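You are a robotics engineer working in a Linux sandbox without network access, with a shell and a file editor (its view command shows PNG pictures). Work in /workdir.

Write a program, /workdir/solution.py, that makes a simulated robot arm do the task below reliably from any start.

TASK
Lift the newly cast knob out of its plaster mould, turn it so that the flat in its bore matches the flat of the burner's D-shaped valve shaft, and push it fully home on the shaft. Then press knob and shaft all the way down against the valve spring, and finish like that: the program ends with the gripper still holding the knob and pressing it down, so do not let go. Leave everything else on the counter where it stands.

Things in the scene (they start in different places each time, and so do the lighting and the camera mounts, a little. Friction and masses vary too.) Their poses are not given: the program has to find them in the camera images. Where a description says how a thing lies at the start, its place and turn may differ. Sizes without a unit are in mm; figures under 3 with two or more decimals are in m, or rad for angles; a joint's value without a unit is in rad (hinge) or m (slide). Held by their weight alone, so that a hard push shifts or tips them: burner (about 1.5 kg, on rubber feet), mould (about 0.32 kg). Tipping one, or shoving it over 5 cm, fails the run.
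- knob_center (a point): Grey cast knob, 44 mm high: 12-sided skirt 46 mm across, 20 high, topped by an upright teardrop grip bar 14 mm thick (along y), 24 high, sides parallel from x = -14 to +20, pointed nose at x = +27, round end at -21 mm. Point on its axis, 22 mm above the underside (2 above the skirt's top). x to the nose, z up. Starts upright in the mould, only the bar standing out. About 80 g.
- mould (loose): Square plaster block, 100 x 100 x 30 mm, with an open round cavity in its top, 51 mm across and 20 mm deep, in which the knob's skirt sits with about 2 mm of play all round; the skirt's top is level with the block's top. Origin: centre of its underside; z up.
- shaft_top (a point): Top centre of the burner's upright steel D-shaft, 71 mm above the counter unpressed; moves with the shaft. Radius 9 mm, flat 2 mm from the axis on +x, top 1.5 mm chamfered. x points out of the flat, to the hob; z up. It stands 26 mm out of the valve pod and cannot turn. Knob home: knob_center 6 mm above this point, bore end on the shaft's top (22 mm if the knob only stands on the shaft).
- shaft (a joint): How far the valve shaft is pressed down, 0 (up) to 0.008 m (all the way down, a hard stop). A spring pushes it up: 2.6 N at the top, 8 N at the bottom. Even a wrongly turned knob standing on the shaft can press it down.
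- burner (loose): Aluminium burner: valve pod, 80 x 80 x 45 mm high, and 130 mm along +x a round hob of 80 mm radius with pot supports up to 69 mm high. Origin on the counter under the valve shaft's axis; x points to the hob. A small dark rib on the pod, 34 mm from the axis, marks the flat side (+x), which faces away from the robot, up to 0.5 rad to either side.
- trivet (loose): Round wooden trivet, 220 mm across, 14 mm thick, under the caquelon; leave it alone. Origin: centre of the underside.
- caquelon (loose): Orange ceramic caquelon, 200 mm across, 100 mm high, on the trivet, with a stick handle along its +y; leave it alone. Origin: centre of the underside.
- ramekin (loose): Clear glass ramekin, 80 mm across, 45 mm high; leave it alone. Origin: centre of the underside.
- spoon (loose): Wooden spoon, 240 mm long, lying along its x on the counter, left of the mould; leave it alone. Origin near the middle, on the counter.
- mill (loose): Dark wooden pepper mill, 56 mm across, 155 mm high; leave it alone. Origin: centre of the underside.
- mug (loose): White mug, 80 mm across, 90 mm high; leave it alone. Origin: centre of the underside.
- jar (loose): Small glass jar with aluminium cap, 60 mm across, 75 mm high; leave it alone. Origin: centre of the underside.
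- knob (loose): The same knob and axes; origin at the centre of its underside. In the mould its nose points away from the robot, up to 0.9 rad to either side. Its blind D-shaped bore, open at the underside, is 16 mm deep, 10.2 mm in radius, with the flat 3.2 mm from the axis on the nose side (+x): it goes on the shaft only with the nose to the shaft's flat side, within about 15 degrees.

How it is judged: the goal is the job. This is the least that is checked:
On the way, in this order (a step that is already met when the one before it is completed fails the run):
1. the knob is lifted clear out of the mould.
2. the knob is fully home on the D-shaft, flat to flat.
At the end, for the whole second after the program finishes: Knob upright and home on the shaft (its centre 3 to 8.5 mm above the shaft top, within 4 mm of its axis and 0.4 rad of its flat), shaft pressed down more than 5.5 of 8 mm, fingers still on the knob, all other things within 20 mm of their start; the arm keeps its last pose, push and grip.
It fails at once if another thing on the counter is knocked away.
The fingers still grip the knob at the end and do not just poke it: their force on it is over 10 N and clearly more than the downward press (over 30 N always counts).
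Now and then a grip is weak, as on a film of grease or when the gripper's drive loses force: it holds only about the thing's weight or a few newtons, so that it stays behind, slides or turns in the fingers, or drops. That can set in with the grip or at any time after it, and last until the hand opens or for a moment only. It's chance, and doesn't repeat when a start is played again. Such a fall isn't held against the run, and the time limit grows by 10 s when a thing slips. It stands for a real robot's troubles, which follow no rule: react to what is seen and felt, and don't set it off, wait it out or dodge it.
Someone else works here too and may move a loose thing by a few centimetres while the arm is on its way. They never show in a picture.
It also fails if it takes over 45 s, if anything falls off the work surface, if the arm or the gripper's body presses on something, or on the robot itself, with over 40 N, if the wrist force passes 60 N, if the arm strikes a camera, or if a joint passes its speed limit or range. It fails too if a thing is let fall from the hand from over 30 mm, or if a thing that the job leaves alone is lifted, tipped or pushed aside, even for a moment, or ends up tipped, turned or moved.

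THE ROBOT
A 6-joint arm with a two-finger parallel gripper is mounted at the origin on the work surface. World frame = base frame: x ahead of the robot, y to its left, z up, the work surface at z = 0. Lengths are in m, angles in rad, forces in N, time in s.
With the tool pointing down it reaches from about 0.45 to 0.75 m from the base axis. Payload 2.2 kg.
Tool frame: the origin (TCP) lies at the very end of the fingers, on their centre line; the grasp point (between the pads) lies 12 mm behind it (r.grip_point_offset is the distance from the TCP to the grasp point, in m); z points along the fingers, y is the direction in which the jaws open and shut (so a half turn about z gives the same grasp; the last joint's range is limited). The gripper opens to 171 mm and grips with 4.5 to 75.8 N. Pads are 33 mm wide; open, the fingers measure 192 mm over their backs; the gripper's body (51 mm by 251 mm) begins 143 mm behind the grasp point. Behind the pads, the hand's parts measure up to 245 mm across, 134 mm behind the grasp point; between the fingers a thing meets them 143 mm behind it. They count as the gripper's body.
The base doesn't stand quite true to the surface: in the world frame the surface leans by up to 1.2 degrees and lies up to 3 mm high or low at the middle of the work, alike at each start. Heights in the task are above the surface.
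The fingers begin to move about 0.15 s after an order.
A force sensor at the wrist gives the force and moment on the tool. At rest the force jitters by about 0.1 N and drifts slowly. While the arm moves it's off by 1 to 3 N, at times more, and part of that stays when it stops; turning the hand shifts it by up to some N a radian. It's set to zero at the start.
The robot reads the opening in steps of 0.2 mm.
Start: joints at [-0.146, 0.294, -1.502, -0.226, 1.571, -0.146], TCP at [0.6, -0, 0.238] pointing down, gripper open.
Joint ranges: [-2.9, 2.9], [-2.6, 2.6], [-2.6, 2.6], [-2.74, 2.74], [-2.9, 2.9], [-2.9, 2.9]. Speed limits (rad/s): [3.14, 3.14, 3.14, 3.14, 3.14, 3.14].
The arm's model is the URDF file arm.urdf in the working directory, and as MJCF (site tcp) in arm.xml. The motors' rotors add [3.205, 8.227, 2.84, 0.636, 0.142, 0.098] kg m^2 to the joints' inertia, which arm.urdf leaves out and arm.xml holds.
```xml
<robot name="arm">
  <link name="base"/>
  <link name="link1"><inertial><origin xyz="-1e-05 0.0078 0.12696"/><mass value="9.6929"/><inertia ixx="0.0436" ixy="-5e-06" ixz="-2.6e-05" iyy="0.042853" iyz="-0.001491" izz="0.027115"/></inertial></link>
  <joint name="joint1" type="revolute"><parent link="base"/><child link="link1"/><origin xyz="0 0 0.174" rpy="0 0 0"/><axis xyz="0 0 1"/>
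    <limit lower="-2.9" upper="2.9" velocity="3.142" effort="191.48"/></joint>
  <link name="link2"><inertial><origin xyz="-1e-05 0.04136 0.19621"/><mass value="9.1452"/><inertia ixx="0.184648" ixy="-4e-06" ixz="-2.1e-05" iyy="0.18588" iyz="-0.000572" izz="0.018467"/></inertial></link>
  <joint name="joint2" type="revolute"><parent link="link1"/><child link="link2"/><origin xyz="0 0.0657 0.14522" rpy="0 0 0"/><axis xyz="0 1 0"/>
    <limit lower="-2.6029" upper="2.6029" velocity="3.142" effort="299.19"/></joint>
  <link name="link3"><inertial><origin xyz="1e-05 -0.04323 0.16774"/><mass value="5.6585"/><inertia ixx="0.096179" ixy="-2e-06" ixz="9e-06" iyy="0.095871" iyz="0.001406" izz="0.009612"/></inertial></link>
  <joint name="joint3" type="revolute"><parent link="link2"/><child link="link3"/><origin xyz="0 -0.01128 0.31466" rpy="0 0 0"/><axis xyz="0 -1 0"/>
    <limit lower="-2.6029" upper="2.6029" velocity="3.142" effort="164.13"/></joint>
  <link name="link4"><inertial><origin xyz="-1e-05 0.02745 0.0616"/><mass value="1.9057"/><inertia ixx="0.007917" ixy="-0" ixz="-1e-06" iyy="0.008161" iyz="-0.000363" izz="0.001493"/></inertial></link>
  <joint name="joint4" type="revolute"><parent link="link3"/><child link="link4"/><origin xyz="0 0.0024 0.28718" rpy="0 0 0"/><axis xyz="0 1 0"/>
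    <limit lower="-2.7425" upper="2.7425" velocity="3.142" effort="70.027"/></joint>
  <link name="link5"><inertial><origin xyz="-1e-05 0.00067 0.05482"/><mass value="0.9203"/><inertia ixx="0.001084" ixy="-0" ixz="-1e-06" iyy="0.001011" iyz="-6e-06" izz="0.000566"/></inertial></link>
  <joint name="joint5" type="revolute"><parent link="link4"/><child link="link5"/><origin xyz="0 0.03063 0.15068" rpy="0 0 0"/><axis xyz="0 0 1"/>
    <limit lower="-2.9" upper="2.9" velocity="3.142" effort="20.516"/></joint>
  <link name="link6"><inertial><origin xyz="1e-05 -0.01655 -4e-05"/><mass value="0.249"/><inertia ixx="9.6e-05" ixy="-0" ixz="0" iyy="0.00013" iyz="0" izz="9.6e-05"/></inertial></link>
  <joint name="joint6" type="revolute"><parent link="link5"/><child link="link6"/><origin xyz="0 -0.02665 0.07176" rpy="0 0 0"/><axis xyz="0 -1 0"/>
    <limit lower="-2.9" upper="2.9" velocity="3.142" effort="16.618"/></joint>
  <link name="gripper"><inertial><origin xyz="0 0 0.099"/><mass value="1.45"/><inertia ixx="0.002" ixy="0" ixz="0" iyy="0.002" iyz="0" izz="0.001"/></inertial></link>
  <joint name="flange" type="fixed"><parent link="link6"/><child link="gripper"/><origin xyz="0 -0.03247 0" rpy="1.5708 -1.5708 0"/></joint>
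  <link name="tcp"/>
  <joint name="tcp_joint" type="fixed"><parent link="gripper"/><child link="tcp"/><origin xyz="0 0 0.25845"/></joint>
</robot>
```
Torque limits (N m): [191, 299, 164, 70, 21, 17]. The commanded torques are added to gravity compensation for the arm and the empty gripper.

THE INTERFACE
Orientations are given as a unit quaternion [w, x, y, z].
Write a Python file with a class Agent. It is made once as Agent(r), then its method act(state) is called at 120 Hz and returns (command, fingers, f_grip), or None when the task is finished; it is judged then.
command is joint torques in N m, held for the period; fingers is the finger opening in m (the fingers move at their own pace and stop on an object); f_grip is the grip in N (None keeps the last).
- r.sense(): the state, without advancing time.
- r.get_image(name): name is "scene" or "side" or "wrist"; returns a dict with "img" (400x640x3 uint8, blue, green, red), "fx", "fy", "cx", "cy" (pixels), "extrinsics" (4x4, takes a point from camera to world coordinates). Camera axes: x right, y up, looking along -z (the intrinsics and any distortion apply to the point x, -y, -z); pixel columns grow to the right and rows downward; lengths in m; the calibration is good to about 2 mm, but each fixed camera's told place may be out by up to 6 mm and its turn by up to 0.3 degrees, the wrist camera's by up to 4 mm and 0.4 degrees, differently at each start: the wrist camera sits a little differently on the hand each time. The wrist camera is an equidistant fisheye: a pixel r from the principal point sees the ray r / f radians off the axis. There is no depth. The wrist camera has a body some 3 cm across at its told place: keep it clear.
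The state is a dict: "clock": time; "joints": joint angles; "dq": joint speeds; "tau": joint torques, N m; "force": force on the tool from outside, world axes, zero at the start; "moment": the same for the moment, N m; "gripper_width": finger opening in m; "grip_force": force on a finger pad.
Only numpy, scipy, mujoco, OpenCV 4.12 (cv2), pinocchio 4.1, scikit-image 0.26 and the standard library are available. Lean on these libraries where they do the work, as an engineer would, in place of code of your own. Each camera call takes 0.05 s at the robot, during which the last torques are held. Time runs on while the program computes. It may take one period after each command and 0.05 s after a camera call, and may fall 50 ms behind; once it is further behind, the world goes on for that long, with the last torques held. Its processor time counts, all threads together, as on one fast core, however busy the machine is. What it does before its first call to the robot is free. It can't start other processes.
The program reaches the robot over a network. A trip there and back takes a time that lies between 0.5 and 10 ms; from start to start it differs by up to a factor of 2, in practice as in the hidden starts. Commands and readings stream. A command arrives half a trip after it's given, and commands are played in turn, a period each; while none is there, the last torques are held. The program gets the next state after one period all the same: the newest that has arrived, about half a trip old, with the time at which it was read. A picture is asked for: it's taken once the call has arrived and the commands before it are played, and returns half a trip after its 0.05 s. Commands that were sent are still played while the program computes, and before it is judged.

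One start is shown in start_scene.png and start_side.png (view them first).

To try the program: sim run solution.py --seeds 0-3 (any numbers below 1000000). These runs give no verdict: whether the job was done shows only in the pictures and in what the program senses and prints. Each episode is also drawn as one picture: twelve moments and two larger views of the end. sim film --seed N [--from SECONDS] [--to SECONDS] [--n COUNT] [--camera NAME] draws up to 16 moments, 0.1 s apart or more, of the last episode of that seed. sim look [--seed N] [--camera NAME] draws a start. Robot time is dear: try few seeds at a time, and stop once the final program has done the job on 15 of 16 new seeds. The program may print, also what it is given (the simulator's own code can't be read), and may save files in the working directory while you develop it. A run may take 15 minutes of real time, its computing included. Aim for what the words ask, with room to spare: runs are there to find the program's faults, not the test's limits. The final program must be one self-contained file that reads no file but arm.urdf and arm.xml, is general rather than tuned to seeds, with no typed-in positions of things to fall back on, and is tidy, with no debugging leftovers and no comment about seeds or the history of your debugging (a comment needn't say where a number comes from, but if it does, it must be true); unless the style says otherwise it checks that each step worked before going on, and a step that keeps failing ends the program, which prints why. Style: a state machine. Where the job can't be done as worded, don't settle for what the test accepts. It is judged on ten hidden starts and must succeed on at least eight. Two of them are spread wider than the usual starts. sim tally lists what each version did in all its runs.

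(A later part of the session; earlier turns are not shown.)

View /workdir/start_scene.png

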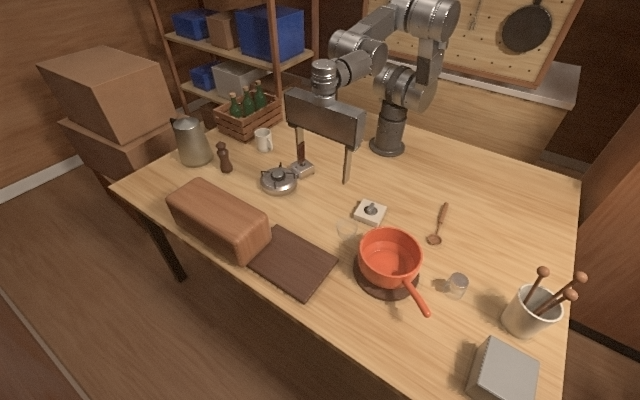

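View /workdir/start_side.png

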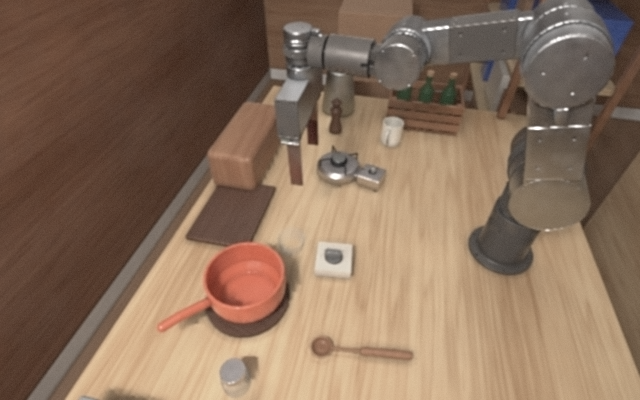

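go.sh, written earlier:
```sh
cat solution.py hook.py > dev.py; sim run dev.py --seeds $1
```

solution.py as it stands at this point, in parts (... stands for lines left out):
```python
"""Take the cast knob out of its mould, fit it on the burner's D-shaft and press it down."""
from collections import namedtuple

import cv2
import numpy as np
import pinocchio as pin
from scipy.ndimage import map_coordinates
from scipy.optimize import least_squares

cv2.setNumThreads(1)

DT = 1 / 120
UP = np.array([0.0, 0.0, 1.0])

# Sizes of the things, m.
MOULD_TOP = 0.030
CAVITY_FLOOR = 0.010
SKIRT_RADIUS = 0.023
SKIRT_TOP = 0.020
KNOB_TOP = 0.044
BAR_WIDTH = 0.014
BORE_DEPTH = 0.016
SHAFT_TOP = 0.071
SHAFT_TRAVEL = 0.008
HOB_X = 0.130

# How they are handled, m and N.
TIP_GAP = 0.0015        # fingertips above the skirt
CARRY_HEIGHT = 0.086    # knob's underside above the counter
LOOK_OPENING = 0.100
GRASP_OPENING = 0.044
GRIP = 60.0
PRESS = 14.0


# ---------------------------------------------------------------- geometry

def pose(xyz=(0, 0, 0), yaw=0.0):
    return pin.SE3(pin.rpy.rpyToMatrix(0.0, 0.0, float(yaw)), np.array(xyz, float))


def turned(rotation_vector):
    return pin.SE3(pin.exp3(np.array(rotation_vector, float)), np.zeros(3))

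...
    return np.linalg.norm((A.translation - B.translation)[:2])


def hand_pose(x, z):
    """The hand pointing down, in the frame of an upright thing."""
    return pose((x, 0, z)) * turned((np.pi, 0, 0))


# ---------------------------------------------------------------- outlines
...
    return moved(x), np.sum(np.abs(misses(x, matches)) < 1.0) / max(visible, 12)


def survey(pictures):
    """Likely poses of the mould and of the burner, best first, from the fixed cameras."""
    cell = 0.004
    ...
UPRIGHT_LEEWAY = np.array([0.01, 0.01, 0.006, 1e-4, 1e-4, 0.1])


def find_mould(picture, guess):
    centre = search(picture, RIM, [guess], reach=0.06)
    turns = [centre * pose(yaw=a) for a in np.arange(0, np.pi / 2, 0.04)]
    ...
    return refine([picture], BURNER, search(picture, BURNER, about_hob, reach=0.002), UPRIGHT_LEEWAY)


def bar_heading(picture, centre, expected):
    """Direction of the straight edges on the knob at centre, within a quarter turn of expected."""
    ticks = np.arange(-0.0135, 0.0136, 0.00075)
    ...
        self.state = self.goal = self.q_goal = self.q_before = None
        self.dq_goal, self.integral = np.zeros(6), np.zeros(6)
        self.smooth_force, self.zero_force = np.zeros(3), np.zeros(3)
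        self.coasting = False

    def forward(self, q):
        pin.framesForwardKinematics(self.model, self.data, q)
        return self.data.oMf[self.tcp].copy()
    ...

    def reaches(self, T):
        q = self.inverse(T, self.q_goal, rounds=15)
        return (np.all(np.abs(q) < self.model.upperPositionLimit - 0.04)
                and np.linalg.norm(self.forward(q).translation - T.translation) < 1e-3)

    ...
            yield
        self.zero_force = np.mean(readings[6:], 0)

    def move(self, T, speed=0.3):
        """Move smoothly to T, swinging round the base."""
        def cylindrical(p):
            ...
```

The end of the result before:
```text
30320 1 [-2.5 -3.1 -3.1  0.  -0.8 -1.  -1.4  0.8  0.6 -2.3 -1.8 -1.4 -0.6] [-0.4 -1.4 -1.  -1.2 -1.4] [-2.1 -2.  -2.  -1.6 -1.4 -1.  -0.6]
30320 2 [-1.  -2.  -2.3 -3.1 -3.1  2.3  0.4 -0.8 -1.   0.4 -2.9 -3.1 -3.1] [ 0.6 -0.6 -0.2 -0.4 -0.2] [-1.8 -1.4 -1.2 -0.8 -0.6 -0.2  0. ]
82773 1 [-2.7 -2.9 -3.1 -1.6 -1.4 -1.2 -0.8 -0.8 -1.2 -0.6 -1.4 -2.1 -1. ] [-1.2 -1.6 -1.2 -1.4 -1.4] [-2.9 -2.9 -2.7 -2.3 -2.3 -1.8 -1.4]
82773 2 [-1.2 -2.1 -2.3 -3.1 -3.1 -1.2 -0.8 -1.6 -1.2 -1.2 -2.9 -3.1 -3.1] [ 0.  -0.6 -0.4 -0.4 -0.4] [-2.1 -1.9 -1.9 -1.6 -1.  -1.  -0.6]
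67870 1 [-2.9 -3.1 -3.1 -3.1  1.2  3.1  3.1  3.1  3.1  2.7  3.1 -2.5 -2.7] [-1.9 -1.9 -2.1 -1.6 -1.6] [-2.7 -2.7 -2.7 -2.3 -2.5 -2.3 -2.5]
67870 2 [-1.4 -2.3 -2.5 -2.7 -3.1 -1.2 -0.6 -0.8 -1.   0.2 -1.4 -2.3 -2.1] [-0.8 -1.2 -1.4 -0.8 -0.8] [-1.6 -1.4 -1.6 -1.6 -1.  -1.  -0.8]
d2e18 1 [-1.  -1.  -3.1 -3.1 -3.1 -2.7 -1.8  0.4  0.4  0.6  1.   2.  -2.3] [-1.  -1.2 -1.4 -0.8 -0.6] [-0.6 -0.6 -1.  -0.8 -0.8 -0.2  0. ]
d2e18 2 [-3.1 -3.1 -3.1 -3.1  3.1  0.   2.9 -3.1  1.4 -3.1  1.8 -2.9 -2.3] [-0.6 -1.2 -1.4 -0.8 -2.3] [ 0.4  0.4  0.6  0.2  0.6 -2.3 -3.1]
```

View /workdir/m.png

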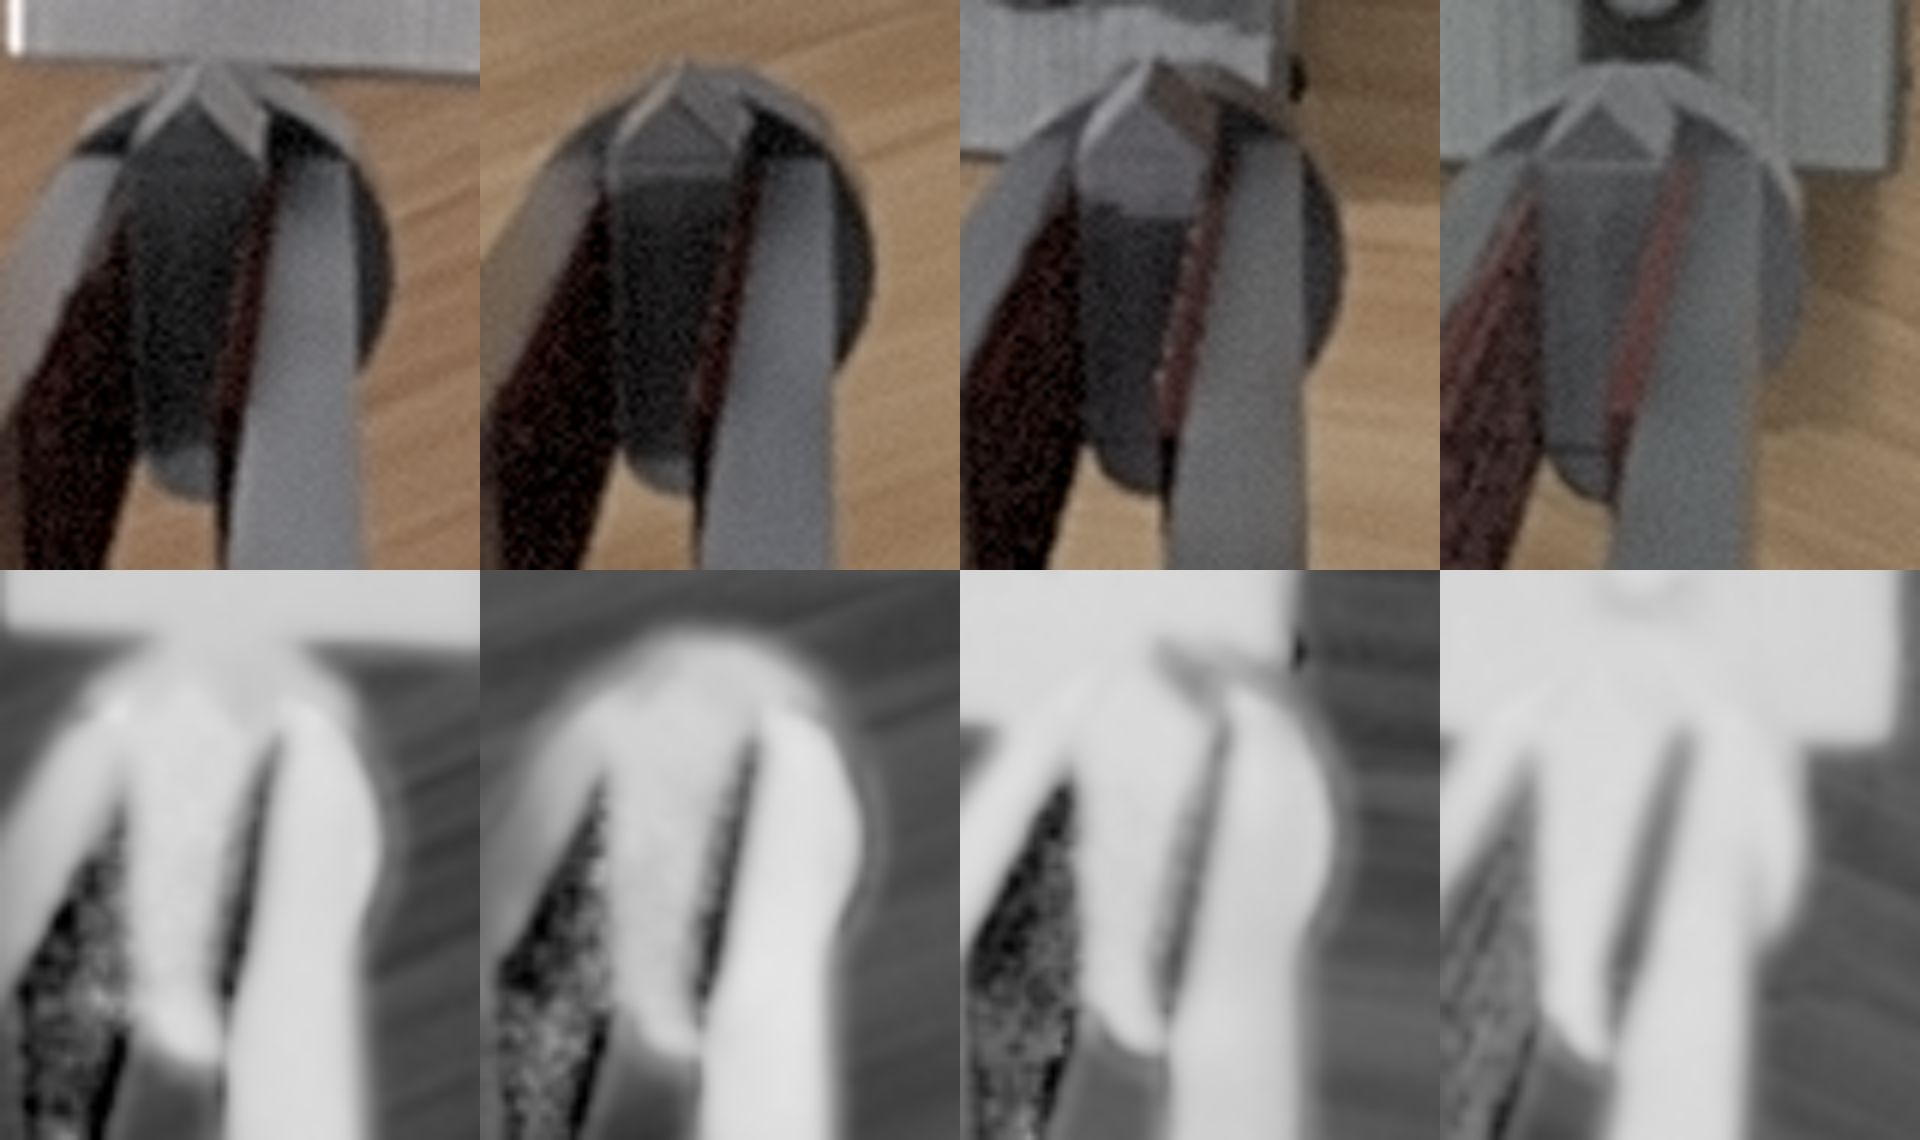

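```bash
cd /workdir; python3 - <<'E'
s=open('solution.py').read()
def rep(a,b):
    global s
    assert a in s,a
    s=s.replace(a,b)
def between(a,b,t):
    global s
    i=s.index(a); j=s.index(b,i) if b else len(s); s=s[:i]+t+s[j:]

between('"""Take the cast','from collections','''"""Take the cast knob out of its mould, fit it on the burner's D-shaft and press it down.

The fixed cameras find mould and burner roughly, the wrist camera fits their outlines, and the wrist
force guides every contact. The states of the machine are the generator methods of Agent:

    survey > find_in_mould > grasp > lift > find_shaft > insert > press

with feel_for_bore, regrip, set_down and find_loose_knob to recover from what goes wrong.
"""
''')
rep("from collections import namedtuple","from collections import Counter, namedtuple")
between('# Sizes of','# ------','''# Sizes of the things, m.
MOULD_HALF_WIDTH = 0.050
MOULD_TOP = 0.030
CAVITY_FLOOR = 0.010
SKIRT_TOP = 0.020
KNOB_TOP = 0.044
BAR_WIDTH = 0.014
BORE_DEPTH = 0.016
POD_HALF_WIDTH = 0.040
POD_TOP = 0.045
SHAFT_TOP = 0.071
SHAFT_TRAVEL = 0.008
HOB_X = 0.130
HOB_RADIUS = 0.080

# How they are handled, m and N.
TIP_GAP = 0.0015        # fingertips above the skirt
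CARRY_HEIGHT = 0.088    # knob's underside above the counter
LOOK_HEIGHT = 0.110     # fingertips above the counter
LOOK_OPENING = 0.100
GRASP_OPENING = 0.034
GRIP = 72.0
PRESS = 13.0
BUMP = 14.0             # a force that stops a free move
MAX_VISITS = 5          # to any one state


''')
rep('''def hand_pose(x, z):
    """The hand pointing down, in the frame of an upright thing."""
    return pose((x, 0, z)) * turned((np.pi, 0, 0))
''','''def height(T):
    return T.translation[2]


def at_height(T, z):
    return pose((0, 0, z - height(T))) * T


def hand_pose(x, z):
    """The hand pointing down, in the frame of an upright thing."""
    return pose((x, 0, z)) * turned((np.pi, 0, 0))


HAND_ON_KNOB = hand_pose(0, SKIRT_TOP + TIP_GAP)
''')
between('RIM = ','# ------','''# Radii and heights are those of the edges as they show in the wrist camera.
RIM = arc(0, MOULD_TOP, 0.0262, +1, count=32)
MOULD = join(RIM, *square_sides(0.0509, MOULD_TOP, range(4), 0.7))
COLLAR = arc(0, 0.0485, 0.0135, +1, span=(-2, 2))
HOB_RING = join(arc(HOB_X, 0.061, 0.0238, -1), arc(HOB_X, 0.052, 0.0313, +1))
BURNER = join(COLLAR, HOB_RING, *square_sides(POD_HALF_WIDTH, 0.0425, (1, 2, 3), 0.4))
SKIRT = arc(0, SKIRT_TOP, 0.0225, -1, DARK_GREY, count=32)
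NOSE = join(line((0.023, -0.004), (0.027, 0), KNOB_TOP, -1, DARK_GREY, count=4),
            line((0.027, 0), (0.023, 0.004), KNOB_TOP, -1, DARK_GREY, count=4))
HELD_KNOB = join(arc(0, 0, 0.022, -1, GREY, 0.6, span=(-0.9, 0.7), count=10),
                 arc(0, SKIRT_TOP, 0.0225, -1, DARK_GREY, span=(-2.1, -1.2), count=8),
                 arc(-0.013, KNOB_TOP, 0.007, -1, DARK_GREY, span=(2.3, 3.5), count=8))

UPRIGHT_LEEWAY = np.array([0.01, 0.01, 0.006, 1e-4, 1e-4, 0.1])
LEVEL_LEEWAY = np.array([0.005, 0.005, 1e-5, 1e-5, 1e-5, 1e-5])
GOOD_FIT = 0.6


''')
between('def survey(','def find_mould','''def ring_mean(image, cell, inner, outer, sector=None):
    """Mean of a top view over a ring round each cell, or over the quarter of it that faces `sector`."""
    ticks = cell * np.arange(-int(outer / cell), int(outer / cell) + 1)
    x, y = np.meshgrid(ticks, ticks, indexing="ij")
    kernel = (np.hypot(x, y) >= inner) & (np.hypot(x, y) <= outer)
    if sector is not None:
        kernel &= np.cos(np.arctan2(y, x) - sector) > np.cos(np.pi / 4)
    return cv2.filter2D(image, -1, kernel.astype(np.float32) / kernel.sum())


class Survey:
    """The counter as the fixed cameras show it: likely moulds and burners, best first, and free room."""

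    CELL = 0.004

    def __init__(self, pictures):
        xs, ys = np.arange(0.1, 0.95, self.CELL), np.arange(-0.7, 0.7, self.CELL)
        self.grid = np.stack(np.broadcast_arrays(xs[:, None], ys[None, :], 0.0), -1)
        self.radius = np.linalg.norm(self.grid, axis=-1)
        counter = self.radius < 0.7

        def ring(image, inner, outer):
            return ring_mean(image, self.CELL, inner, outer)

        grey, dark_spot, dark_ring, self.clutter = 1.0, 0.0, 0.0, 0.0
        for picture in pictures:
            bright, tint, _ = picture.top_view(xs, ys, 0.035)
            bright, tint = bright - np.median(bright[counter]), tint - np.median(tint[counter])
            grey = np.minimum(grey, np.clip(tint / 0.35, 0, 1))
            dark_spot += np.clip(ring(bright, 0.034, 0.046) - ring(bright, 0, 0.02), 0, 0.6)
            dark_ring += np.clip(ring(bright, 0.045, 0.065) - ring(bright, 0, 0.035), 0, 0.3)
            self.clutter += ring(np.float32((np.abs(tint) > 0.2) | (bright < -0.3)), 0, 0.08)

        block = np.clip(ring(grey, 0, 0.046) - ring(grey, 0.075, 0.09), 0, 1)
        self.moulds = [pose(p, bearing(p)) for p in self.peaks(block * dark_spot)]

        disc = np.clip(ring(grey, 0.05, 0.07) - ring(grey, 0.09, 0.105), 0, 1)
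        pod = ring(grey, 0, 0.05)
        self.burners = []
        for hob in self.peaks(disc * ring(grey, 0, 0.07) * (0.6 + dark_ring)):
            options = [pose(hob, yaw) * pose((-HOB_X, 0, 0))
                       for yaw in bearing(hob) + np.arange(-1.1, 1.1, 0.03)]
            cells = (np.array([T.translation for T in options]) - self.grid[0, 0])[:, :2] / self.CELL
            self.burners.append(options[map_coordinates(pod, cells.T, order=1).argmax()])

    def distance(self, point):
        return np.linalg.norm((self.grid - point)[..., :2], axis=-1)

    def peaks(self, score):
        score = score * ((self.radius > 0.3) & (self.radius < 0.85))
        for _ in range(3):
            point = self.grid.reshape(-1, 3)[score.argmax()]
            yield point
            score = score * (self.distance(point) > 0.08)

    def free_spot(self, near, avoid):
        """A bare place within easy reach, close to `near` and away from the points to avoid."""
        cost = self.clutter + 0.5 * self.distance(near) + 10 * (np.abs(self.radius - 0.51) > 0.04)
        for point in avoid:
            cost = cost + 10 * (self.distance(point) < 0.14)
        return self.grid.reshape(-1, 3)[cost.argmin()]


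''')
between('def bar_heading','    ticks','''def find_held_knob(picture):
    """The knob in the tool frame, taken to be still upright in the fingers."""
    start = search(picture, HELD_KNOB, [picture.hand * HAND_ON_KNOB.inverse()], reach=0.006, step=0.001)
    knob, fit = refine([picture], HELD_KNOB, start, LEVEL_LEEWAY)
    return picture.hand.inverse() * knob, fit


def find_dark_disc(picture, centre, reach, hob):
    """The knob-sized patch near centre that is darker and greyer than all round it, and by how much."""
    cell = 0.002
    xs, ys = (c + np.arange(-reach - 0.04, reach + 0.04, cell) for c in centre[:2])
    view = picture.top_view(xs, ys, centre[2])[DARK_GREY]
    around = [ring_mean(view, cell, 0.028, 0.037, a) for a in np.arange(4) * np.pi / 2]
    contrast = ring_mean(view, cell, 0, 0.021) - (np.max(around, 0) + np.mean(around, 0)) / 2
    points = np.stack(np.broadcast_arrays(xs[:, None], ys[None, :], centre[2]), -1).reshape(-1, 3)
    order = np.argsort(-contrast.ravel())[:3000]
    points, contrast = points[order], contrast.ravel()[order]
    possible = (picture.sees(points) & (np.linalg.norm(points - centre, axis=1) < reach)
                & (np.linalg.norm((points - hob)[:, :2], axis=1) > HOB_RADIUS - 0.015))
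    best = possible.argmax()
    return points[best], contrast[best] * possible[best]


def bar_heading(picture, centre, expected):
    """Direction of the straight edges on the knob at centre, within a quarter turn of expected."""
''')
rep("        self.coasting = False\n\n    def forward","        self.coasting = False\n\n    def forward")
rep("upperPositionLimit - 0.04","upperPositionLimit - 0.025")
between('    def move(self','','''    def move(self, T, speed=0.3, stop=lambda: False):
        """Move smoothly to T, swinging round the base. Brakes and returns False if `stop` holds
        or the hand bumps into something."""
        def unswung(T):
            angle = bearing(T.translation)
            return angle, pose(yaw=-angle) * T

        if not self.reaches(T):
            raise Failure(f"{np.round(T.translation, 3)} is out of the arm's reach")
        (a0, start), (a1, end) = unswung(self.goal), unswung(T)
        turn = pin.log3(end.rotation @ start.rotation.T)
        distance = np.linalg.norm(T.translation - self.goal.translation)
        duration = 0.3 + max(distance / speed, np.linalg.norm(turn) / 1.2, abs(a1 - a0) / 1.2)
        force_before = self.force
        u, pace = 0.0, 1.0
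        while u < 1 and pace > 0:
            if pace < 1 or stop() or np.linalg.norm(self.force - force_before) > BUMP:
                pace -= DT / 0.15
            u = min(u + max(pace, 0) * DT / duration, 1)
            s = u ** 3 * (10 - 15 * u + 6 * u * u)
            self.aim(pose(yaw=a0 + s * (a1 - a0)) * pin.SE3(
                pin.exp3(s * turn) @ start.rotation, (1 - s) * start.translation + s * end.translation))
            yield
        return pace == 1

    def shift(self, step):
        self.aim(pose(step) * self.goal)

    def comply(self, push=None):
        """One period of giving way to side forces and, if given, of moving toward a downward push."""
        side = self.force[:2] - np.clip(self.force[:2], -1.2, 1.2)
        rise = 0.0 if push is None else 0.0015 * (self.force[2] - push)
        self.shift(np.clip(np.r_[0.0012 * side, rise], -0.025, 0.025) * DT)

    def push_down(self, push, until, floor):
        """Go down until the force holds above `until`, and return how far the hand went against a
        spring-like force before that. Returns None if it gets to the floor height instead."""
        held, first_felt = 0.0, height(self.hand)
        for _ in self.wait(6.0):
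            self.comply(push)
            yield
            if self.force[2] < 1.5:
                first_felt = height(self.hand)
            held = held + DT if self.force[2] > until else 0.0
            if held > 0.05:
                return first_felt - height(self.hand)
            if height(self.goal) < floor:
                break
        return None


# ---------------------------------------------------------------- task

class Agent:
    """The state machine. Each state yields once a period and returns the next state."""

    def __init__(self, robot):
        self.robot = robot
        self.arm = Arm()
        self.opening = LOOK_OPENING
        self.scene = None
        self.mould = self.burner = self.knob = None     # last known poses
        self.knob_in_hand = HAND_ON_KNOB.inverse()
        self.shaft_picture = None
        self.machine = self.run()

    def act(self, state):
        self.arm.sense(state)
        try:
            next(self.machine)
        except StopIteration:
            return None
        return self.arm.torques(), self.opening, GRIP

    def run(self):
        visits = Counter()
        state = self.survey
        try:
            while state is not None:
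                visits[state.__name__] += 1
                if visits[state.__name__] > MAX_VISITS:
                    raise Failure(f"{state.__name__} keeps failing")
                self.say(state.__name__)
                state = yield from state()
            self.say("done: the knob is home and held down")
        except Failure as failure:
            self.say(f"giving up: {failure}")

    # ------------------------------------------------------------ helpers

    def say(self, text):
        print(f"{self.arm.state['clock']:5.1f} s  {text}")

    def because(self, reason, state):
        self.say(f"  {reason}")
        return state

    def holding(self):
        return abs(self.arm.state["gripper_width"] - BAR_WIDTH) < 0.002

    def lost(self):
        return not self.holding()

    def hand_for(self, knob):
        return knob * self.knob_in_hand.inverse()

    def knob_height(self):
        """Of the held knob's underside, above the burner's base."""
        return height(self.arm.hand * self.knob_in_hand) - height(self.burner)

    def viewpoint(self, thing, back, z):
        """A hand pose behind a thing, as far back as asked or as the arm can fold."""
        for x in np.linspace(-back, 0.02, 9):
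            if self.arm.reaches(thing * hand_pose(x, z)):
                break
        return thing * hand_pose(x, z)

    def rest(self):
        """Leave the arm to its friction, which holds it while pictures are taken and worked on."""
        self.arm.coasting = True
        yield
        self.arm.coasting = False

    def look(self):
        yield from self.arm.wait(0.12)
        yield from self.rest()
        boxes = hand_boxes(self.arm.state["gripper_width"])
        return Picture(self.robot.get_image("wrist"), self.arm.hand, boxes)

    def rise(self, z, stop=lambda: False):
        """Go straight up until the fingertips are z above the counter."""
        z += height(self.mould)
        if height(self.arm.goal) < z - 0.004:
            yield from self.arm.move(at_height(self.arm.goal, z), 0.12, stop)

    def open_fingers(self):
        self.opening = GRASP_OPENING
        yield from self.arm.wait(0.45)

    def close_fingers(self):
        self.opening = 0.0
        for _ in self.arm.wait(0.55):
            self.arm.comply()
            yield

    def dropped(self):
        """Note where the knob was last held."""
        self.knob = self.arm.hand * self.knob_in_hand
        return self.because("the knob is not in the fingers", self.find_loose_knob)

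    def ground_under(self, point):
        """Height of what a knob at this place would be standing on."""
        in_mould = np.abs(apply(self.mould.inverse(), point)[:2])
        in_burner = np.abs(apply(self.burner.inverse(), point)[:2])
        if in_burner.max() < POD_HALF_WIDTH:
            return height(self.burner) + (SHAFT_TOP if np.hypot(*in_burner) < 0.015 else POD_TOP)
        if in_mould.max() < MOULD_HALF_WIDTH:
            return height(self.mould) + (CAVITY_FLOOR if np.hypot(*in_mould) < 0.012 else MOULD_TOP)
        return height(self.mould)

    # ------------------------------------------------------------ the job

    def survey(self):
        yield from self.rest()
        self.scene = Survey([Picture(self.robot.get_image(name)) for name in ("side", "scene")])
        self.mould, self.burner = self.scene.moulds.pop(0), self.scene.burners.pop(0)
        yield
        return self.find_in_mould

    def find_in_mould(self):
        """Look from above, then from close by until the knob is right under the hand."""
        yield from self.rise(LOOK_HEIGHT)
        self.opening = LOOK_OPENING
        view = self.viewpoint(pose(self.mould.translation, bearing(self.mould.translation)), 0.02, LOOK_HEIGHT)
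        for _ in range(4):
            yield from self.arm.move(view)
            picture = yield from self.look()
            mould, fit = find_mould(picture, self.mould)
            if fit < GOOD_FIT:
                break
            self.mould = mould
            centre = mould.translation + CAVITY_FLOOR * UP
            self.knob = pose(centre, bar_heading(picture, centre, bearing(centre)))
            view = self.knob * hand_pose(0, KNOB_TOP + 0.018)
            if gap(view, picture.hand) < 0.006 and height(picture.hand) < height(view) + 0.01:
                return self.grasp
            self.opening = 0.07
        if self.knob is None and self.scene.moulds:
            self.mould = self.scene.moulds.pop(0)
        return self.because("no steady sight of the mould", self.find_in_mould)

    def grasp(self):
        """Touch the skirt with the fingertips for its height, then close on the bar."""
        arm = self.arm
        self.opening = GRASP_OPENING
        above = self.knob * hand_pose(0, SKIRT_TOP + 0.009)
        if height(arm.goal) > height(self.knob) + KNOB_TOP + 0.025:
            yield from arm.move(self.knob * hand_pose(0, KNOB_TOP + 0.018))
        if not (yield from arm.move(above, 0.06)):
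            yield from self.rise(LOOK_HEIGHT)
            return self.because("the fingers bumped into something", self.find_loose_knob)
        yield from arm.tare()
        if (yield from arm.push_down(9.0, 3.0, floor=height(above) - 0.034)) is None:
            return self.because("the fingers met no skirt", self.find_loose_knob)
        yield from arm.move(at_height(arm.goal, height(arm.hand) + TIP_GAP))
        yield from self.close_fingers()
        if not self.holding():
            return self.because("the fingers did not close on the bar", self.find_loose_knob)
        self.knob_in_hand = HAND_ON_KNOB.inverse()
        return self.lift

    def lift(self):
        clear = max(CARRY_HEIGHT, height(self.knob) - height(self.mould) + SKIRT_TOP + 0.005)
        yield from self.rise(clear + SKIRT_TOP + TIP_GAP, stop=self.lost)
        return self.find_shaft if self.holding() else self.dropped()

    def find_shaft(self):
        """From behind the pod, fit the burner and see how the knob sits in the fingers."""
        yield from self.rise(LOOK_HEIGHT)
        for _ in range(4):
            view = self.viewpoint(self.burner, 0.065, LOOK_HEIGHT + 0.004)
            arrived = yield from self.arm.move(view, 0.25, stop=self.lost)
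            if self.lost():
                return self.dropped()
            if not arrived:
                return self.because("the knob bumped into something", self.set_down)
            picture = yield from self.look()
            burner, fit = find_burner(picture, self.burner)
            if fit < GOOD_FIT:
                if self.shaft_picture is None and self.scene.burners:
                    self.burner = self.scene.burners.pop(0)
                break
            offset = (self.burner.inverse() * burner).translation
            self.burner, self.shaft_picture = burner, picture
            if offset[0] > -0.008 and np.hypot(*offset[:2]) < 0.02:
                self.knob_in_hand, fit = find_held_knob(picture)
                if fit < GOOD_FIT or abs(self.knob_in_hand.translation[0]) > 0.0035:
                    return self.because("the knob has moved in the fingers", self.set_down)
                return self.insert
        return self.because("no steady sight of the burner", self.find_shaft)

    def insert(self):
        """Check the burner once more from over the shaft, then push the knob on."""
        arm = self.arm
        for z in (CARRY_HEIGHT - 0.002, SHAFT_TOP + 0.008):
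            arrived = yield from arm.move(self.hand_for(self.burner * pose((0, 0, z))), 0.15, stop=self.lost)
            if self.lost():
                return self.dropped()
            if not arrived:
                return self.because("the knob bumped into something", self.set_down)
        picture = yield from self.look()
        burner, fit = refine([picture], BURNER, self.burner, UPRIGHT_LEEWAY)
        if fit < GOOD_FIT or gap(burner, self.burner) > 0.003:
            return self.because("the burner has moved", self.find_shaft)
        self.burner, _ = refine([self.shaft_picture, picture], BURNER, self.burner, UPRIGHT_LEEWAY)
        yield from arm.tare()
        return self.press

    def press(self):
        """Push to the hard stop; the height and the spring's travel tell whether the knob is home."""
        arm = self.arm
        pressed = SHAFT_TOP - SHAFT_TRAVEL
        floor = height(self.hand_for(self.burner)) + pressed - BORE_DEPTH - 0.010
        travel = yield from arm.push_down(PRESS + 1, PRESS - 2, floor)
        if self.lost():
            return self.dropped()
        if travel is None or travel < SHAFT_TRAVEL / 2:
            return self.because("the valve spring was not felt", self.set_down)
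        if self.knob_height() > pressed - BORE_DEPTH + 0.006:
            return self.because("the knob stands on the shaft", self.feel_for_bore)
        for _ in arm.wait(0.4):
            arm.comply(PRESS)
            yield
        if self.lost() or arm.state["grip_force"] < 0.7 * GRIP:
            return self.because("the grip has gone weak", self.regrip)
        return None

    # ------------------------------------------------------------ recovery

    def feel_for_bore(self):
        """Slide in a spiral with the shaft half pressed, until it springs up into the bore."""
        arm = self.arm
        yield from arm.move(at_height(arm.goal, height(arm.hand) + SHAFT_TRAVEL / 2))
        centre, angle, radius, slack = arm.goal, 0.0, 0.0, 0.0
        while radius < 0.006 and self.holding() and np.linalg.norm(arm.force[:2]) < 9:
            slack = slack + DT if arm.force[2] < 1.2 else 0.0
            if slack > 0.03:
                return self.press
            angle += 0.018 * DT / max(radius, 0.0015)
            radius = 0.002 * angle / (2 * np.pi)
            arm.aim(pose((radius * np.cos(angle), radius * np.sin(angle), 0)) * centre)
            yield
        if self.lost():
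            return self.dropped()
        if radius < 0.006:
            return self.because("the knob has caught on the shaft", self.press)
        return self.because("the bore was not found", self.set_down)

    def regrip(self):
        """Let the shaft up, leave the knob on it, and take hold afresh."""
        arm = self.arm
        yield from arm.move(at_height(arm.goal, height(arm.hand) + SHAFT_TRAVEL + 0.001))
        yield from self.open_fingers()
        yield from self.close_fingers()
        yield from arm.tare()
        return self.press if self.holding() else self.dropped()

    def set_down(self):
        """Stand a badly held knob on the bare counter, to pick it up anew."""
        arm = self.arm
        yield from self.rise(LOOK_HEIGHT + 0.02, stop=self.lost)
        hob = apply(self.burner, np.array([HOB_X, 0, 0]))
        spot = self.scene.free_spot(arm.hand.translation, (self.mould.translation, self.burner.translation, hob))
        place = pose(spot + height(self.mould) * UP, bearing(spot))
        for z, speed in ((LOOK_HEIGHT + 0.02, 0.25), (KNOB_TOP + 0.005, 0.12)):
            yield from arm.move(place * hand_pose(0, z), speed, stop=self.lost)
            if self.lost():
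                return self.dropped()
        yield from arm.tare()
        yield from arm.push_down(14.0, 3.0, floor=height(place) + 0.008)
        self.knob = place
        return self.find_loose_knob

    def find_loose_knob(self):
        """Find the knob wherever it stands: from high up, then from straight above it."""
        if self.arm.state["gripper_width"] < GRASP_OPENING - 0.004:
            yield from self.open_fingers()
        yield from self.rise(LOOK_HEIGHT)
        self.opening = LOOK_OPENING + 0.04
        hob = apply(self.burner, np.array([HOB_X, 0, 0]))
        centre = self.knob.translation.copy()
        for back, z, reach in ((0.05, 0.19, 0.16), (0.06, 0.125, 0.03)):
            centre[2] = self.ground_under(centre)
            ground = at_height(pose(centre, bearing(centre)), height(self.mould))
            yield from self.arm.move(self.viewpoint(ground, back, z))
            picture = yield from self.look()
            centre, contrast = find_dark_disc(picture, centre + SKIRT_TOP * UP, reach, hob)
            if contrast < 0.2:
                return self.because("the knob is not in sight", self.find_loose_knob)
        centre[2] = self.ground_under(centre)
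        skirt, _ = refine([picture], SKIRT, search(picture, SKIRT, [pose(centre)], 0.005, 0.001), LEVEL_LEEWAY)
        centre = skirt.translation
        knob = pose(centre, bar_heading(picture, centre, heading(self.knob)))
        reverse = knob * pose(yaw=np.pi)
        ahead, behind = (picture.support(NOSE, T, np.zeros((1, 3)))[0] for T in (knob, reverse))
        self.knob = reverse if behind > ahead + 0.5 else knob
        self.opening = GRASP_OPENING
        yield from self.arm.move(self.knob * hand_pose(0, height(self.arm.goal) - centre[2]))
        yield from self.arm.wait(0.2)
        return self.grasp
''')
rep('''# ---------------------------------------------------------------- geometry
''','''class Failure(Exception):
    """The job cannot go on."""


# ---------------------------------------------------------------- geometry
''')
open('solution.py','w').write(s)
h=open('hook.py').read()
h+='''
def _wrap(n):
    f=globals()[n]
    def g(*a):
        r=f(*a); p=r[0].translation if hasattr(r[0],'translation') else r[0]
        print('        ',n,np.round(p*1e3,1),round(float(r[1]),2)); return r
    globals()[n]=g
for _n in ('find_mould','find_burner','find_held_knob','find_dark_disc'): _wrap(_n)
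_pd=Arm.push_down
def _p(s,*a,**k):
    r=yield from _pd(s,*a,**k); print('         push',r and round(r*1e3,1),np.round(s.hand.translation*1e3,1),np.round(s.force,1),round(s.state['grip_force'])); return r
Arm.push_down=_p
_kh=_A.knob_height
def _k(s):
    r=_kh(s); print('         knob in burner',np.round((s.burner.inverse()*s.arm.hand*s.knob_in_hand).translation*1e3,1)); return r
_A.knob_height=_k
'''
open('hook.py','w').write(h)
E
sh go.sh 2-9
```

```text
seed 2: stopped at 45.00 s: out of time (45.0 s)
  peaks (forces smoothed over 0.04 s; joint_speed as a share of its limit): {'wrist_N': 7.25, 'joint_speed': 0.55}; upsets: ['burner was moved 19 mm at 7.5 s']
  printed:
      0.0 s  survey
      0.1 s  find_in_mould
             find_mould [452.  208.8  -0.8] 0.92
             find_mould [451.2 211.6  -1.5] 0.8
      2.9 s  grasp
             push 0.0 [451.6 211.7  30.9] [-2.2 -0.8  4.5] 3
      5.4 s  lift
      6.3 s  find_shaft
             find_burner [ 448.8 -255.3  -13.8] 0.93
             find_burner [ 448.6 -254.8   -8.7] 0.85
             find_held_knob [-2.8  8.  21.5] 0.0
      9.1 s    the knob has moved in the fingers
      9.1 s  set_down
             push 0.2 [ 460.9 -108.4   18.1] [-1.3  0.2  5.9] 72
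     13.1 s  find_loose_knob
             find_dark_disc [ 460.  -112.    18.5] 1.06
             find_dark_disc [ 460.  -112.    18.5] 1.09
     16.9 s  grasp
             push 0.1 [ 461.4 -110.1   16.7] [-1.9  0.2  6.9] 3
     20.1 s  lift
     21.2 s  find_shaft
             find_burner [ 448.5 -255.    -7.1] 0.86
             find_held_knob [-3.1  7.9 21.5] 0.0
     22.1 s    the knob has moved in the fingers
     22.1 s  set_down
             push 0.0 [ 461.  -108.4   17.8] [-1.7  0.3  6.1] 72
     26.2 s  find_loose_knob
             find_dark_disc [ 462.  -112.    18.5] 1.07
             find_dark_disc [ 462.  -112.    18.5] 1.08
     29.9 s  grasp
             push 0.0 [ 462.  -110.3   16.7] [-1.1  0.6  3.7] 2
     33.1 s  lift
     34.2 s  find_shaft
             find_burner [ 448.5 -255.    -8.4] 0.85
             find_held_knob [-3.   7.9 21.5] 0.0
     35.2 s    the knob has moved in the fingers
     35.2 s  set_down
             push 0.2 [ 461.  -108.4   18. ] [-1.6  0.6  6.1] 72
     39.1 s  find_loose_knob
             find_dark_disc [ 462.  -112.    18.5] 1.07
             find_dark_disc [ 462.  -112.    18.5] 1.08
     42.9 s  grasp
seed 3: stopped at 45.00 s: out of time (45.0 s)
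  peaks (forces smoothed over 0.04 s; joint_speed as a share of its limit): {'wrist_N': 7.98, 'joint_speed': 0.54}; upsets: ['burner was moved 25 mm at 8.4 s']
  printed:
      0.0 s  survey
      0.1 s  find_in_mould
             find_mould [311.9 318.9   1.9] 0.95
             find_mould [312.8 318.4   2.6] 0.83
      3.3 s  grasp
             push 0.1 [313.1 318.6  32.1] [-1.6 -1.9  4.6] 3
      6.0 s  lift
      7.0 s  find_shaft
             find_burner [ 421.6 -245.7   -4.9] 0.84
             find_burner [ 421.8 -245.8   -5.3] 0.93
             find_held_knob [-6.5  5.5 21.5] 0.0
     10.4 s    the knob has moved in the fingers
     10.4 s  set_down
             push 0.0 [ 461.  -100.2   18.2] [-1.7  0.2  6.1] 72
     14.8 s  find_loose_knob
             find_dark_disc [ 462.  -102.    22.6] 0.98
             find_dark_disc [ 462.  -102.    22.6] 0.99
     18.5 s  grasp
             push -0.0 [ 462.4 -100.7   16.8] [-1.1 -0.1  3.8] 2
     22.0 s  lift
     23.1 s  find_shaft
             find_burner [ 421.8 -245.8   -5.6] 0.93
             find_held_knob [-6.5  5.5 21.5] 0.0
     24.3 s    the knob has moved in the fingers
     24.3 s  set_down
             push 0.1 [ 461.  -100.3   18. ] [-1.8  0.5  6.5] 72
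     28.7 s  find_loose_knob
             find_dark_disc [ 462.  -102.    22.6] 0.98
             find_dark_disc [ 462.  -102.    22.6] 0.99
     32.4 s  grasp
             push -0.0 [ 462.5 -100.8   16.8] [-1.1 -0.1  4.2] 2
     36.0 s  lift
     37.1 s  find_shaft
             find_burner [ 421.7 -245.9   -4.7] 0.94
             find_held_knob [-6.5  5.5 21.5] 0.0
     38.2 s    the knob has moved in the fingers
     38.2 s  set_down
             push 0.1 [ 461.  -100.3   18.1] [-1.   0.2  5.2] 72
     42.6 s  find_loose_knob
             find_dark_disc [ 462.  -102.    22.6] 0.97
seed 4: stopped at 45.00 s: out of time (45.0 s)
  peaks (forces smoothed over 0.04 s; joint_speed as a share of its limit): {'wrist_N': 7.76, 'joint_speed': 0.49}
  printed:
      0.0 s  survey
      0.1 s  find_in_mould
             find_mould [560.7 319.   -1.2] 0.97
             find_mould [561.1 317.8  -0.6] 0.83
      2.8 s  grasp
             push 0.0 [561.6 318.   32.5] [-2.3 -1.8  6. ] 3
      5.2 s  lift
      6.2 s  find_shaft
             find_burner [ 496.3 -175.4   -8.8] 0.9
             find_held_knob [-3.5  7.7 21.5] 0.0
      8.5 s    the knob has moved in the fingers
      8.5 s  set_down
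             push 0.0 [472.9 -36.2  18.9] [-1.   0.1  5.8] 72
     12.4 s  find_loose_knob
             find_dark_disc [474.  -38.   19.4] 0.86
             find_dark_disc [474.  -38.   19.4] 0.87
     16.1 s  grasp
             push 0.0 [474.9 -36.5  17.7] [-1.4  0.   3.2] 1
     19.4 s  lift
     20.4 s  find_shaft
             find_burner [ 496.3 -175.6   -9.5] 0.85
             find_held_knob [-3.   7.9 21.5] 0.0
     21.3 s    the knob has moved in the fingers
     21.3 s  set_down
             push 0.1 [473.  -36.2  19. ] [-1.6  0.4  6.5] 72
     25.2 s  find_loose_knob
             find_dark_disc [474.  -38.   19.4] 0.86
             find_dark_disc [474.  -38.   19.4] 0.87
     28.9 s  grasp
             push 0.0 [474.4 -36.5  17.7] [-1.3 -0.3  4.1] 1
     32.2 s  lift
     33.3 s  find_shaft
             find_burner [ 496.4 -175.7   -8.5] 0.85
             find_held_knob [-3.1  7.9 21.5] 0.0
     34.2 s    the knob has moved in the fingers
     34.2 s  set_down
             push 0.0 [473.  -36.2  19. ] [-1.6  0.1  6.2] 72
     38.1 s  find_loose_knob
             find_dark_disc [474.  -38.   19.4] 0.86
             find_dark_disc [474.  -38.   19.4] 0.86
     41.8 s  grasp
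             push -0.0 [474.3 -36.6  17.7] [-0.9  0.1  3.8] 1
seed 5: stopped at 45.00 s: out of time (45.0 s)
  peaks (forces smoothed over 0.04 s; joint_speed as a share of its limit): {'wrist_N': 7.23, 'joint_speed': 0.53}
  printed:
      0.0 s  survey
      0.1 s  find_in_mould
             find_mould [409.6 164.2  -1.7] 1.0
             find_mould [408.4 160.7  -0.8] 0.92
      2.8 s  grasp
             push 0.0 [408.7 160.8  30.2] [-2.2 -0.1  4.8] 2
      5.4 s  lift
      6.3 s  find_shaft
             find_burner [482.3  15.   -3.7] 0.93
             find_held_knob [-4.8  7.  21.5] 0.0
      7.4 s    the knob has moved in the fingers
      7.4 s  set_down
             push 0.0 [ 456.9 -124.6   17.9] [-1.6  0.4  5.8] 72
     11.4 s  find_loose_knob
             find_dark_disc [ 456.  -128.    19.2] 0.99
             find_dark_disc [ 456.  -128.    19.2] 0.97
     15.1 s  grasp
             push 0.0 [ 456.2 -126.    16.5] [-1.3  0.2  3.4] 2
     18.4 s  lift
     19.5 s  find_shaft
             find_burner [482.2  14.9  -4.5] 0.9
             find_held_knob [-4.5  7.2 21.5] 0.0
     20.6 s    the knob has moved in the fingers
     20.6 s  set_down
             push 0.0 [ 456.9 -124.5   17.8] [-1.3  0.5  6.4] 72
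     24.7 s  find_loose_knob
             find_dark_disc [ 458.  -128.    19.2] 0.98
             find_dark_disc [ 456.  -130.    19.2] 0.97
     28.4 s  grasp
             push -0.0 [ 458.1 -126.6   16.5] [-0.6  0.5  3.8] 3
     31.7 s  lift
     32.8 s  find_shaft
             find_burner [482.   14.8  -3.1] 0.88
             find_held_knob [-4.6  7.2 21.5] 0.0
     33.8 s    the knob has moved in the fingers
     33.8 s  set_down
             push 0.0 [ 456.9 -124.4   17.8] [-1.6  0.1  6.3] 72
     37.9 s  find_loose_knob
             find_dark_disc [ 456.  -128.    19.2] 0.98
             find_dark_disc [ 456.  -130.    19.2] 0.98
     41.6 s  grasp
             push 0.0 [ 457.5 -126.3   16.5] [-0.6  0.2  3.5] 2
     45.0 s  lift
seed 6: stopped at 45.00 s: out of time (45.0 s)
  peaks (forces smoothed over 0.04 s; joint_speed as a share of its limit): {'wrist_N': 7.18, 'joint_speed': 0.4}
  printed:
      0.0 s  survey
      0.1 s  find_in_mould
             find_mould [416.5 329.7   2.8] 0.88
             find_mould [417.1 329.2   4.9] 0.75
      2.7 s  grasp
             push 0.1 [417.3 329.4  32.5] [-2.  -1.6  4.1] 2
      5.5 s  lift
      6.5 s  find_shaft
             find_burner [ 472.2 -185.8   -2.5] 0.9
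             find_held_knob [-5.6  6.4 21.5] 0.0
      8.9 s    the knob has moved in the fingers
      8.9 s  set_down
             push 0.0 [505.  -40.1  19.1] [-1.5 -0.2  5.2] 72
     13.3 s  find_loose_knob
             find_dark_disc [506.  -40.   24.9] 1.08
             find_dark_disc [506.  -42.   24.9] 1.07
     17.1 s  grasp
             push -0.0 [506.2 -41.2  17.7] [-0.8  0.2  3.2] 2
     20.7 s  lift
     21.8 s  find_shaft
             find_burner [ 472.2 -185.9   -3.3] 0.93
             find_held_knob [-5.2  6.7 21.5] 0.0
     22.9 s    the knob has moved in the fingers
     22.9 s  set_down
             push 0.1 [504.9 -40.2  19. ] [-1.8 -0.1  5.7] 72
     27.3 s  find_loose_knob
             find_dark_disc [506.  -40.   24.9] 1.08
             find_dark_disc [506.  -42.   24.9] 1.08
     31.1 s  grasp
             push 0.0 [506.3 -41.2  17.7] [-0.6 -0.3  3.3] 2
     34.7 s  lift
     35.8 s  find_shaft
             find_burner [ 472.1 -185.9   -3.8] 0.9
             find_held_knob [-5.2  6.7 21.5] 0.0
     36.9 s    the knob has moved in the fingers
     36.9 s  set_down
             push 0.1 [505.  -40.2  19. ] [-1.   0.   5.1] 72
     41.3 s  find_loose_knob
             find_dark_disc [506.  -42.   24.9] 1.08
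             find_dark_disc [506.  -42.   24.9] 1.06
seed 7: stopped at 45.00 s: out of time (45.0 s)
  peaks (forces smoothed over 0.04 s; joint_speed as a share of its limit): {'wrist_N': 7.11, 'joint_speed': 0.48}
  printed:
      0.0 s  survey
      0.1 s  find_in_mould
             find_mould [325.5 310.9   2.5] 0.94
             find_mould [326.3 311.1   3.3] 0.94
      3.0 s  grasp
             push -0.0 [326.5 311.3  32.1] [-1.9 -1.7  4.4] 2
      5.8 s  lift
      6.8 s  find_shaft
             find_burner [ 478.6 -138.3   -6.1] 0.89
             find_held_knob [-4.5  7.2 21.5] 0.0
      8.9 s    the knob has moved in the fingers
      8.9 s  set_down
             push 0.1 [484.9   4.   19.7] [-1.9  0.4  6.2] 72
     13.1 s  find_loose_knob
             find_dark_disc [486.    2.   23.3] 1.09
             find_dark_disc [486.    2.   23.3] 1.13
     16.8 s  grasp
             push -0.0 [486.3   4.6  18.2] [-1.1  0.2  3.9] 2
     20.3 s  lift
     21.4 s  find_shaft
             find_burner [ 478.7 -138.2   -6.4] 0.91
             find_held_knob [-4.1  7.4 21.5] 0.0
     22.4 s    the knob has moved in the fingers
     22.4 s  set_down
             push 0.1 [485.    3.9  19.4] [-1.8  0.1  5.6] 72
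     26.6 s  find_loose_knob
             find_dark_disc [486.    2.   23.3] 1.09
             find_dark_disc [486.    2.   23.3] 1.13
     30.3 s  grasp
             push -0.0 [486.6   4.7  18.2] [-1.   0.2  3.8] 2
     33.8 s  lift
     34.9 s  find_shaft
             find_burner [ 478.6 -138.4   -7.1] 0.87
             find_held_knob [-4.2  7.4 21.5] 0.0
     35.9 s    the knob has moved in the fingers
     35.9 s  set_down
             push 0.1 [485.    4.   19.4] [-1.3  0.   6.1] 72
     40.1 s  find_loose_knob
             find_dark_disc [486.    2.   23.3] 1.09
             find_dark_disc [486.    2.   23.3] 1.13
     43.9 s  grasp
seed 8: stopped at 45.00 s: out of time (45.0 s)
  peaks (forces smoothed over 0.04 s; joint_speed as a share of its limit): {'wrist_N': 7.19, 'joint_speed': 0.54}; upsets: ['burner was moved 16 mm at 6.6 s']
  printed:
      0.0 s  survey
      0.1 s  find_in_mould
             find_mould [456.6 175.2   0.3] 0.9
             find_mould [457.7 175.3   1.2] 0.81
      2.5 s  grasp
             push 0.0 [457.9 175.5  30.5] [-2.2 -0.4  4.3] 3
      5.1 s  lift
      6.1 s  find_shaft
             find_burner [473.5 -33.6   1. ] 0.81
             find_burner [473.4 -33.4  -1.8] 0.83
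             find_held_knob [-7.4  4.1 21.5] 0.0
      8.1 s    the knob has moved in the fingers
      8.1 s  set_down
             push 0.1 [ 468.9 -188.5   17. ] [-1.5  0.6  6.4] 72
     12.3 s  find_loose_knob
             find_dark_disc [ 468.  -190.    21.2] 1.0
             find_dark_disc [ 468.  -190.    21.2] 1.0
     16.0 s  grasp
             push -0.0 [ 469.5 -188.7   15.7] [-0.8  0.6  3.4] 2
     19.6 s  lift
     20.6 s  find_shaft
             find_burner [473.5 -33.4  -2.1] 0.84
             find_held_knob [-7.4  4.1 21.5] 0.0
     21.7 s    the knob has moved in the fingers
     21.7 s  set_down
             push 0.1 [ 468.9 -188.5   16.9] [-1.7  1.   6.6] 72
     25.8 s  find_loose_knob
             find_dark_disc [ 470.  -190.    21.2] 1.0
             find_dark_disc [ 470.  -190.    21.2] 1.01
     29.6 s  grasp
             push -0.0 [ 470.2 -188.9   15.7] [-0.7  0.5  3.6] 1
     33.1 s  lift
     34.2 s  find_shaft
             find_burner [473.6 -33.2  -2.9] 0.94
             find_held_knob [-7.4  4.1 21.5] 0.0
     35.2 s    the knob has moved in the fingers
     35.2 s  set_down
             push 0.1 [ 468.8 -188.6   17. ] [-0.9  0.2  6.1] 72
     39.5 s  find_loose_knob
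             find_dark_disc [ 470.  -190.    21.2] 1.0
             find_dark_disc [ 470.  -192.    21.2] 1.01
     43.2 s  grasp
seed 9: stopped at 45.00 s: out of time (45.0 s)
  peaks (forces smoothed over 0.04 s; joint_speed as a share of its limit): {'wrist_N': 7.29, 'joint_speed': 0.44}; upsets: ['burner was moved 22 mm at 7.2 s']
  printed:
      0.0 s  survey
      0.1 s  find_in_mould
             find_mould [482.2 250.1   2.3] 0.97
             find_mould [481.6 249.    3.8] 0.92
      2.5 s  grasp
             push 0.0 [481.9 249.1  31.5] [-2.1 -0.3  4.2] 2
      5.3 s  lift
      6.3 s  find_shaft
             find_burner [ 433.  -133.3   -2.4] 0.95
             find_burner [ 432.8 -133.3   -2. ] 0.9
             find_held_knob [-7.4  4.1 21.5] 0.0
      8.9 s    the knob has moved in the fingers
      8.9 s  set_down
             push 0.2 [469.   60.   20.2] [-1.7  0.1  6.6] 72
     13.4 s  find_loose_knob
             find_dark_disc [470.   56.   23.8] 0.69
             find_dark_disc [470.   54.   23.8] 0.69
     17.2 s  grasp
             push 0.0 [469.6  57.7  18.9] [-0.8 -0.3  3.7] 2
     20.7 s  lift
     21.8 s  find_shaft
             find_burner [ 432.8 -133.3   -1.5] 0.94
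             find_held_knob [-7.4  4.1 21.5] 0.0
     23.1 s    the knob has moved in the fingers
     23.1 s  set_down
             push 0.1 [469.   60.   20.2] [-0.9 -0.1  5.4] 72
     27.6 s  find_loose_knob
             find_dark_disc [470.   56.   23.8] 0.69
             find_dark_disc [470.   56.   23.8] 0.69
     31.4 s  grasp
             push 0.0 [470.7  57.8  18.9] [-1.4 -0.   3.5] 2
     34.9 s  lift
     35.9 s  find_shaft
             find_burner [ 432.8 -133.4   -1.4] 0.97
             find_held_knob [-7.4  4.1 21.5] 0.0
     37.3 s    the knob has moved in the fingers
     37.3 s  set_down
             push 0.0 [469.   60.   20.2] [-1.7  0.1  6.5] 72
     41.8 s  find_loose_knob
             find_dark_disc [470.   56.   23.8] 0.69
             find_dark_disc [470.   54.   23.8] 0.69
seed 2 drawn, picture: /workdir/pics/film_19_2.png
seed 3 drawn, picture: /workdir/pics/film_19_3.png
seed 4 drawn, picture: /workdir/pics/film_19_4.png
seed 5 drawn, picture: /workdir/pics/film_19_5.png
seed 6 drawn, picture: /workdir/pics/film_19_6.png
seed 7 drawn, picture: /workdir/pics/film_19_7.png
seed 8 drawn, picture: /workdir/pics/film_19_8.png
seed 9 drawn, picture: /workdir/pics/film_19_9.png
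8 run
```

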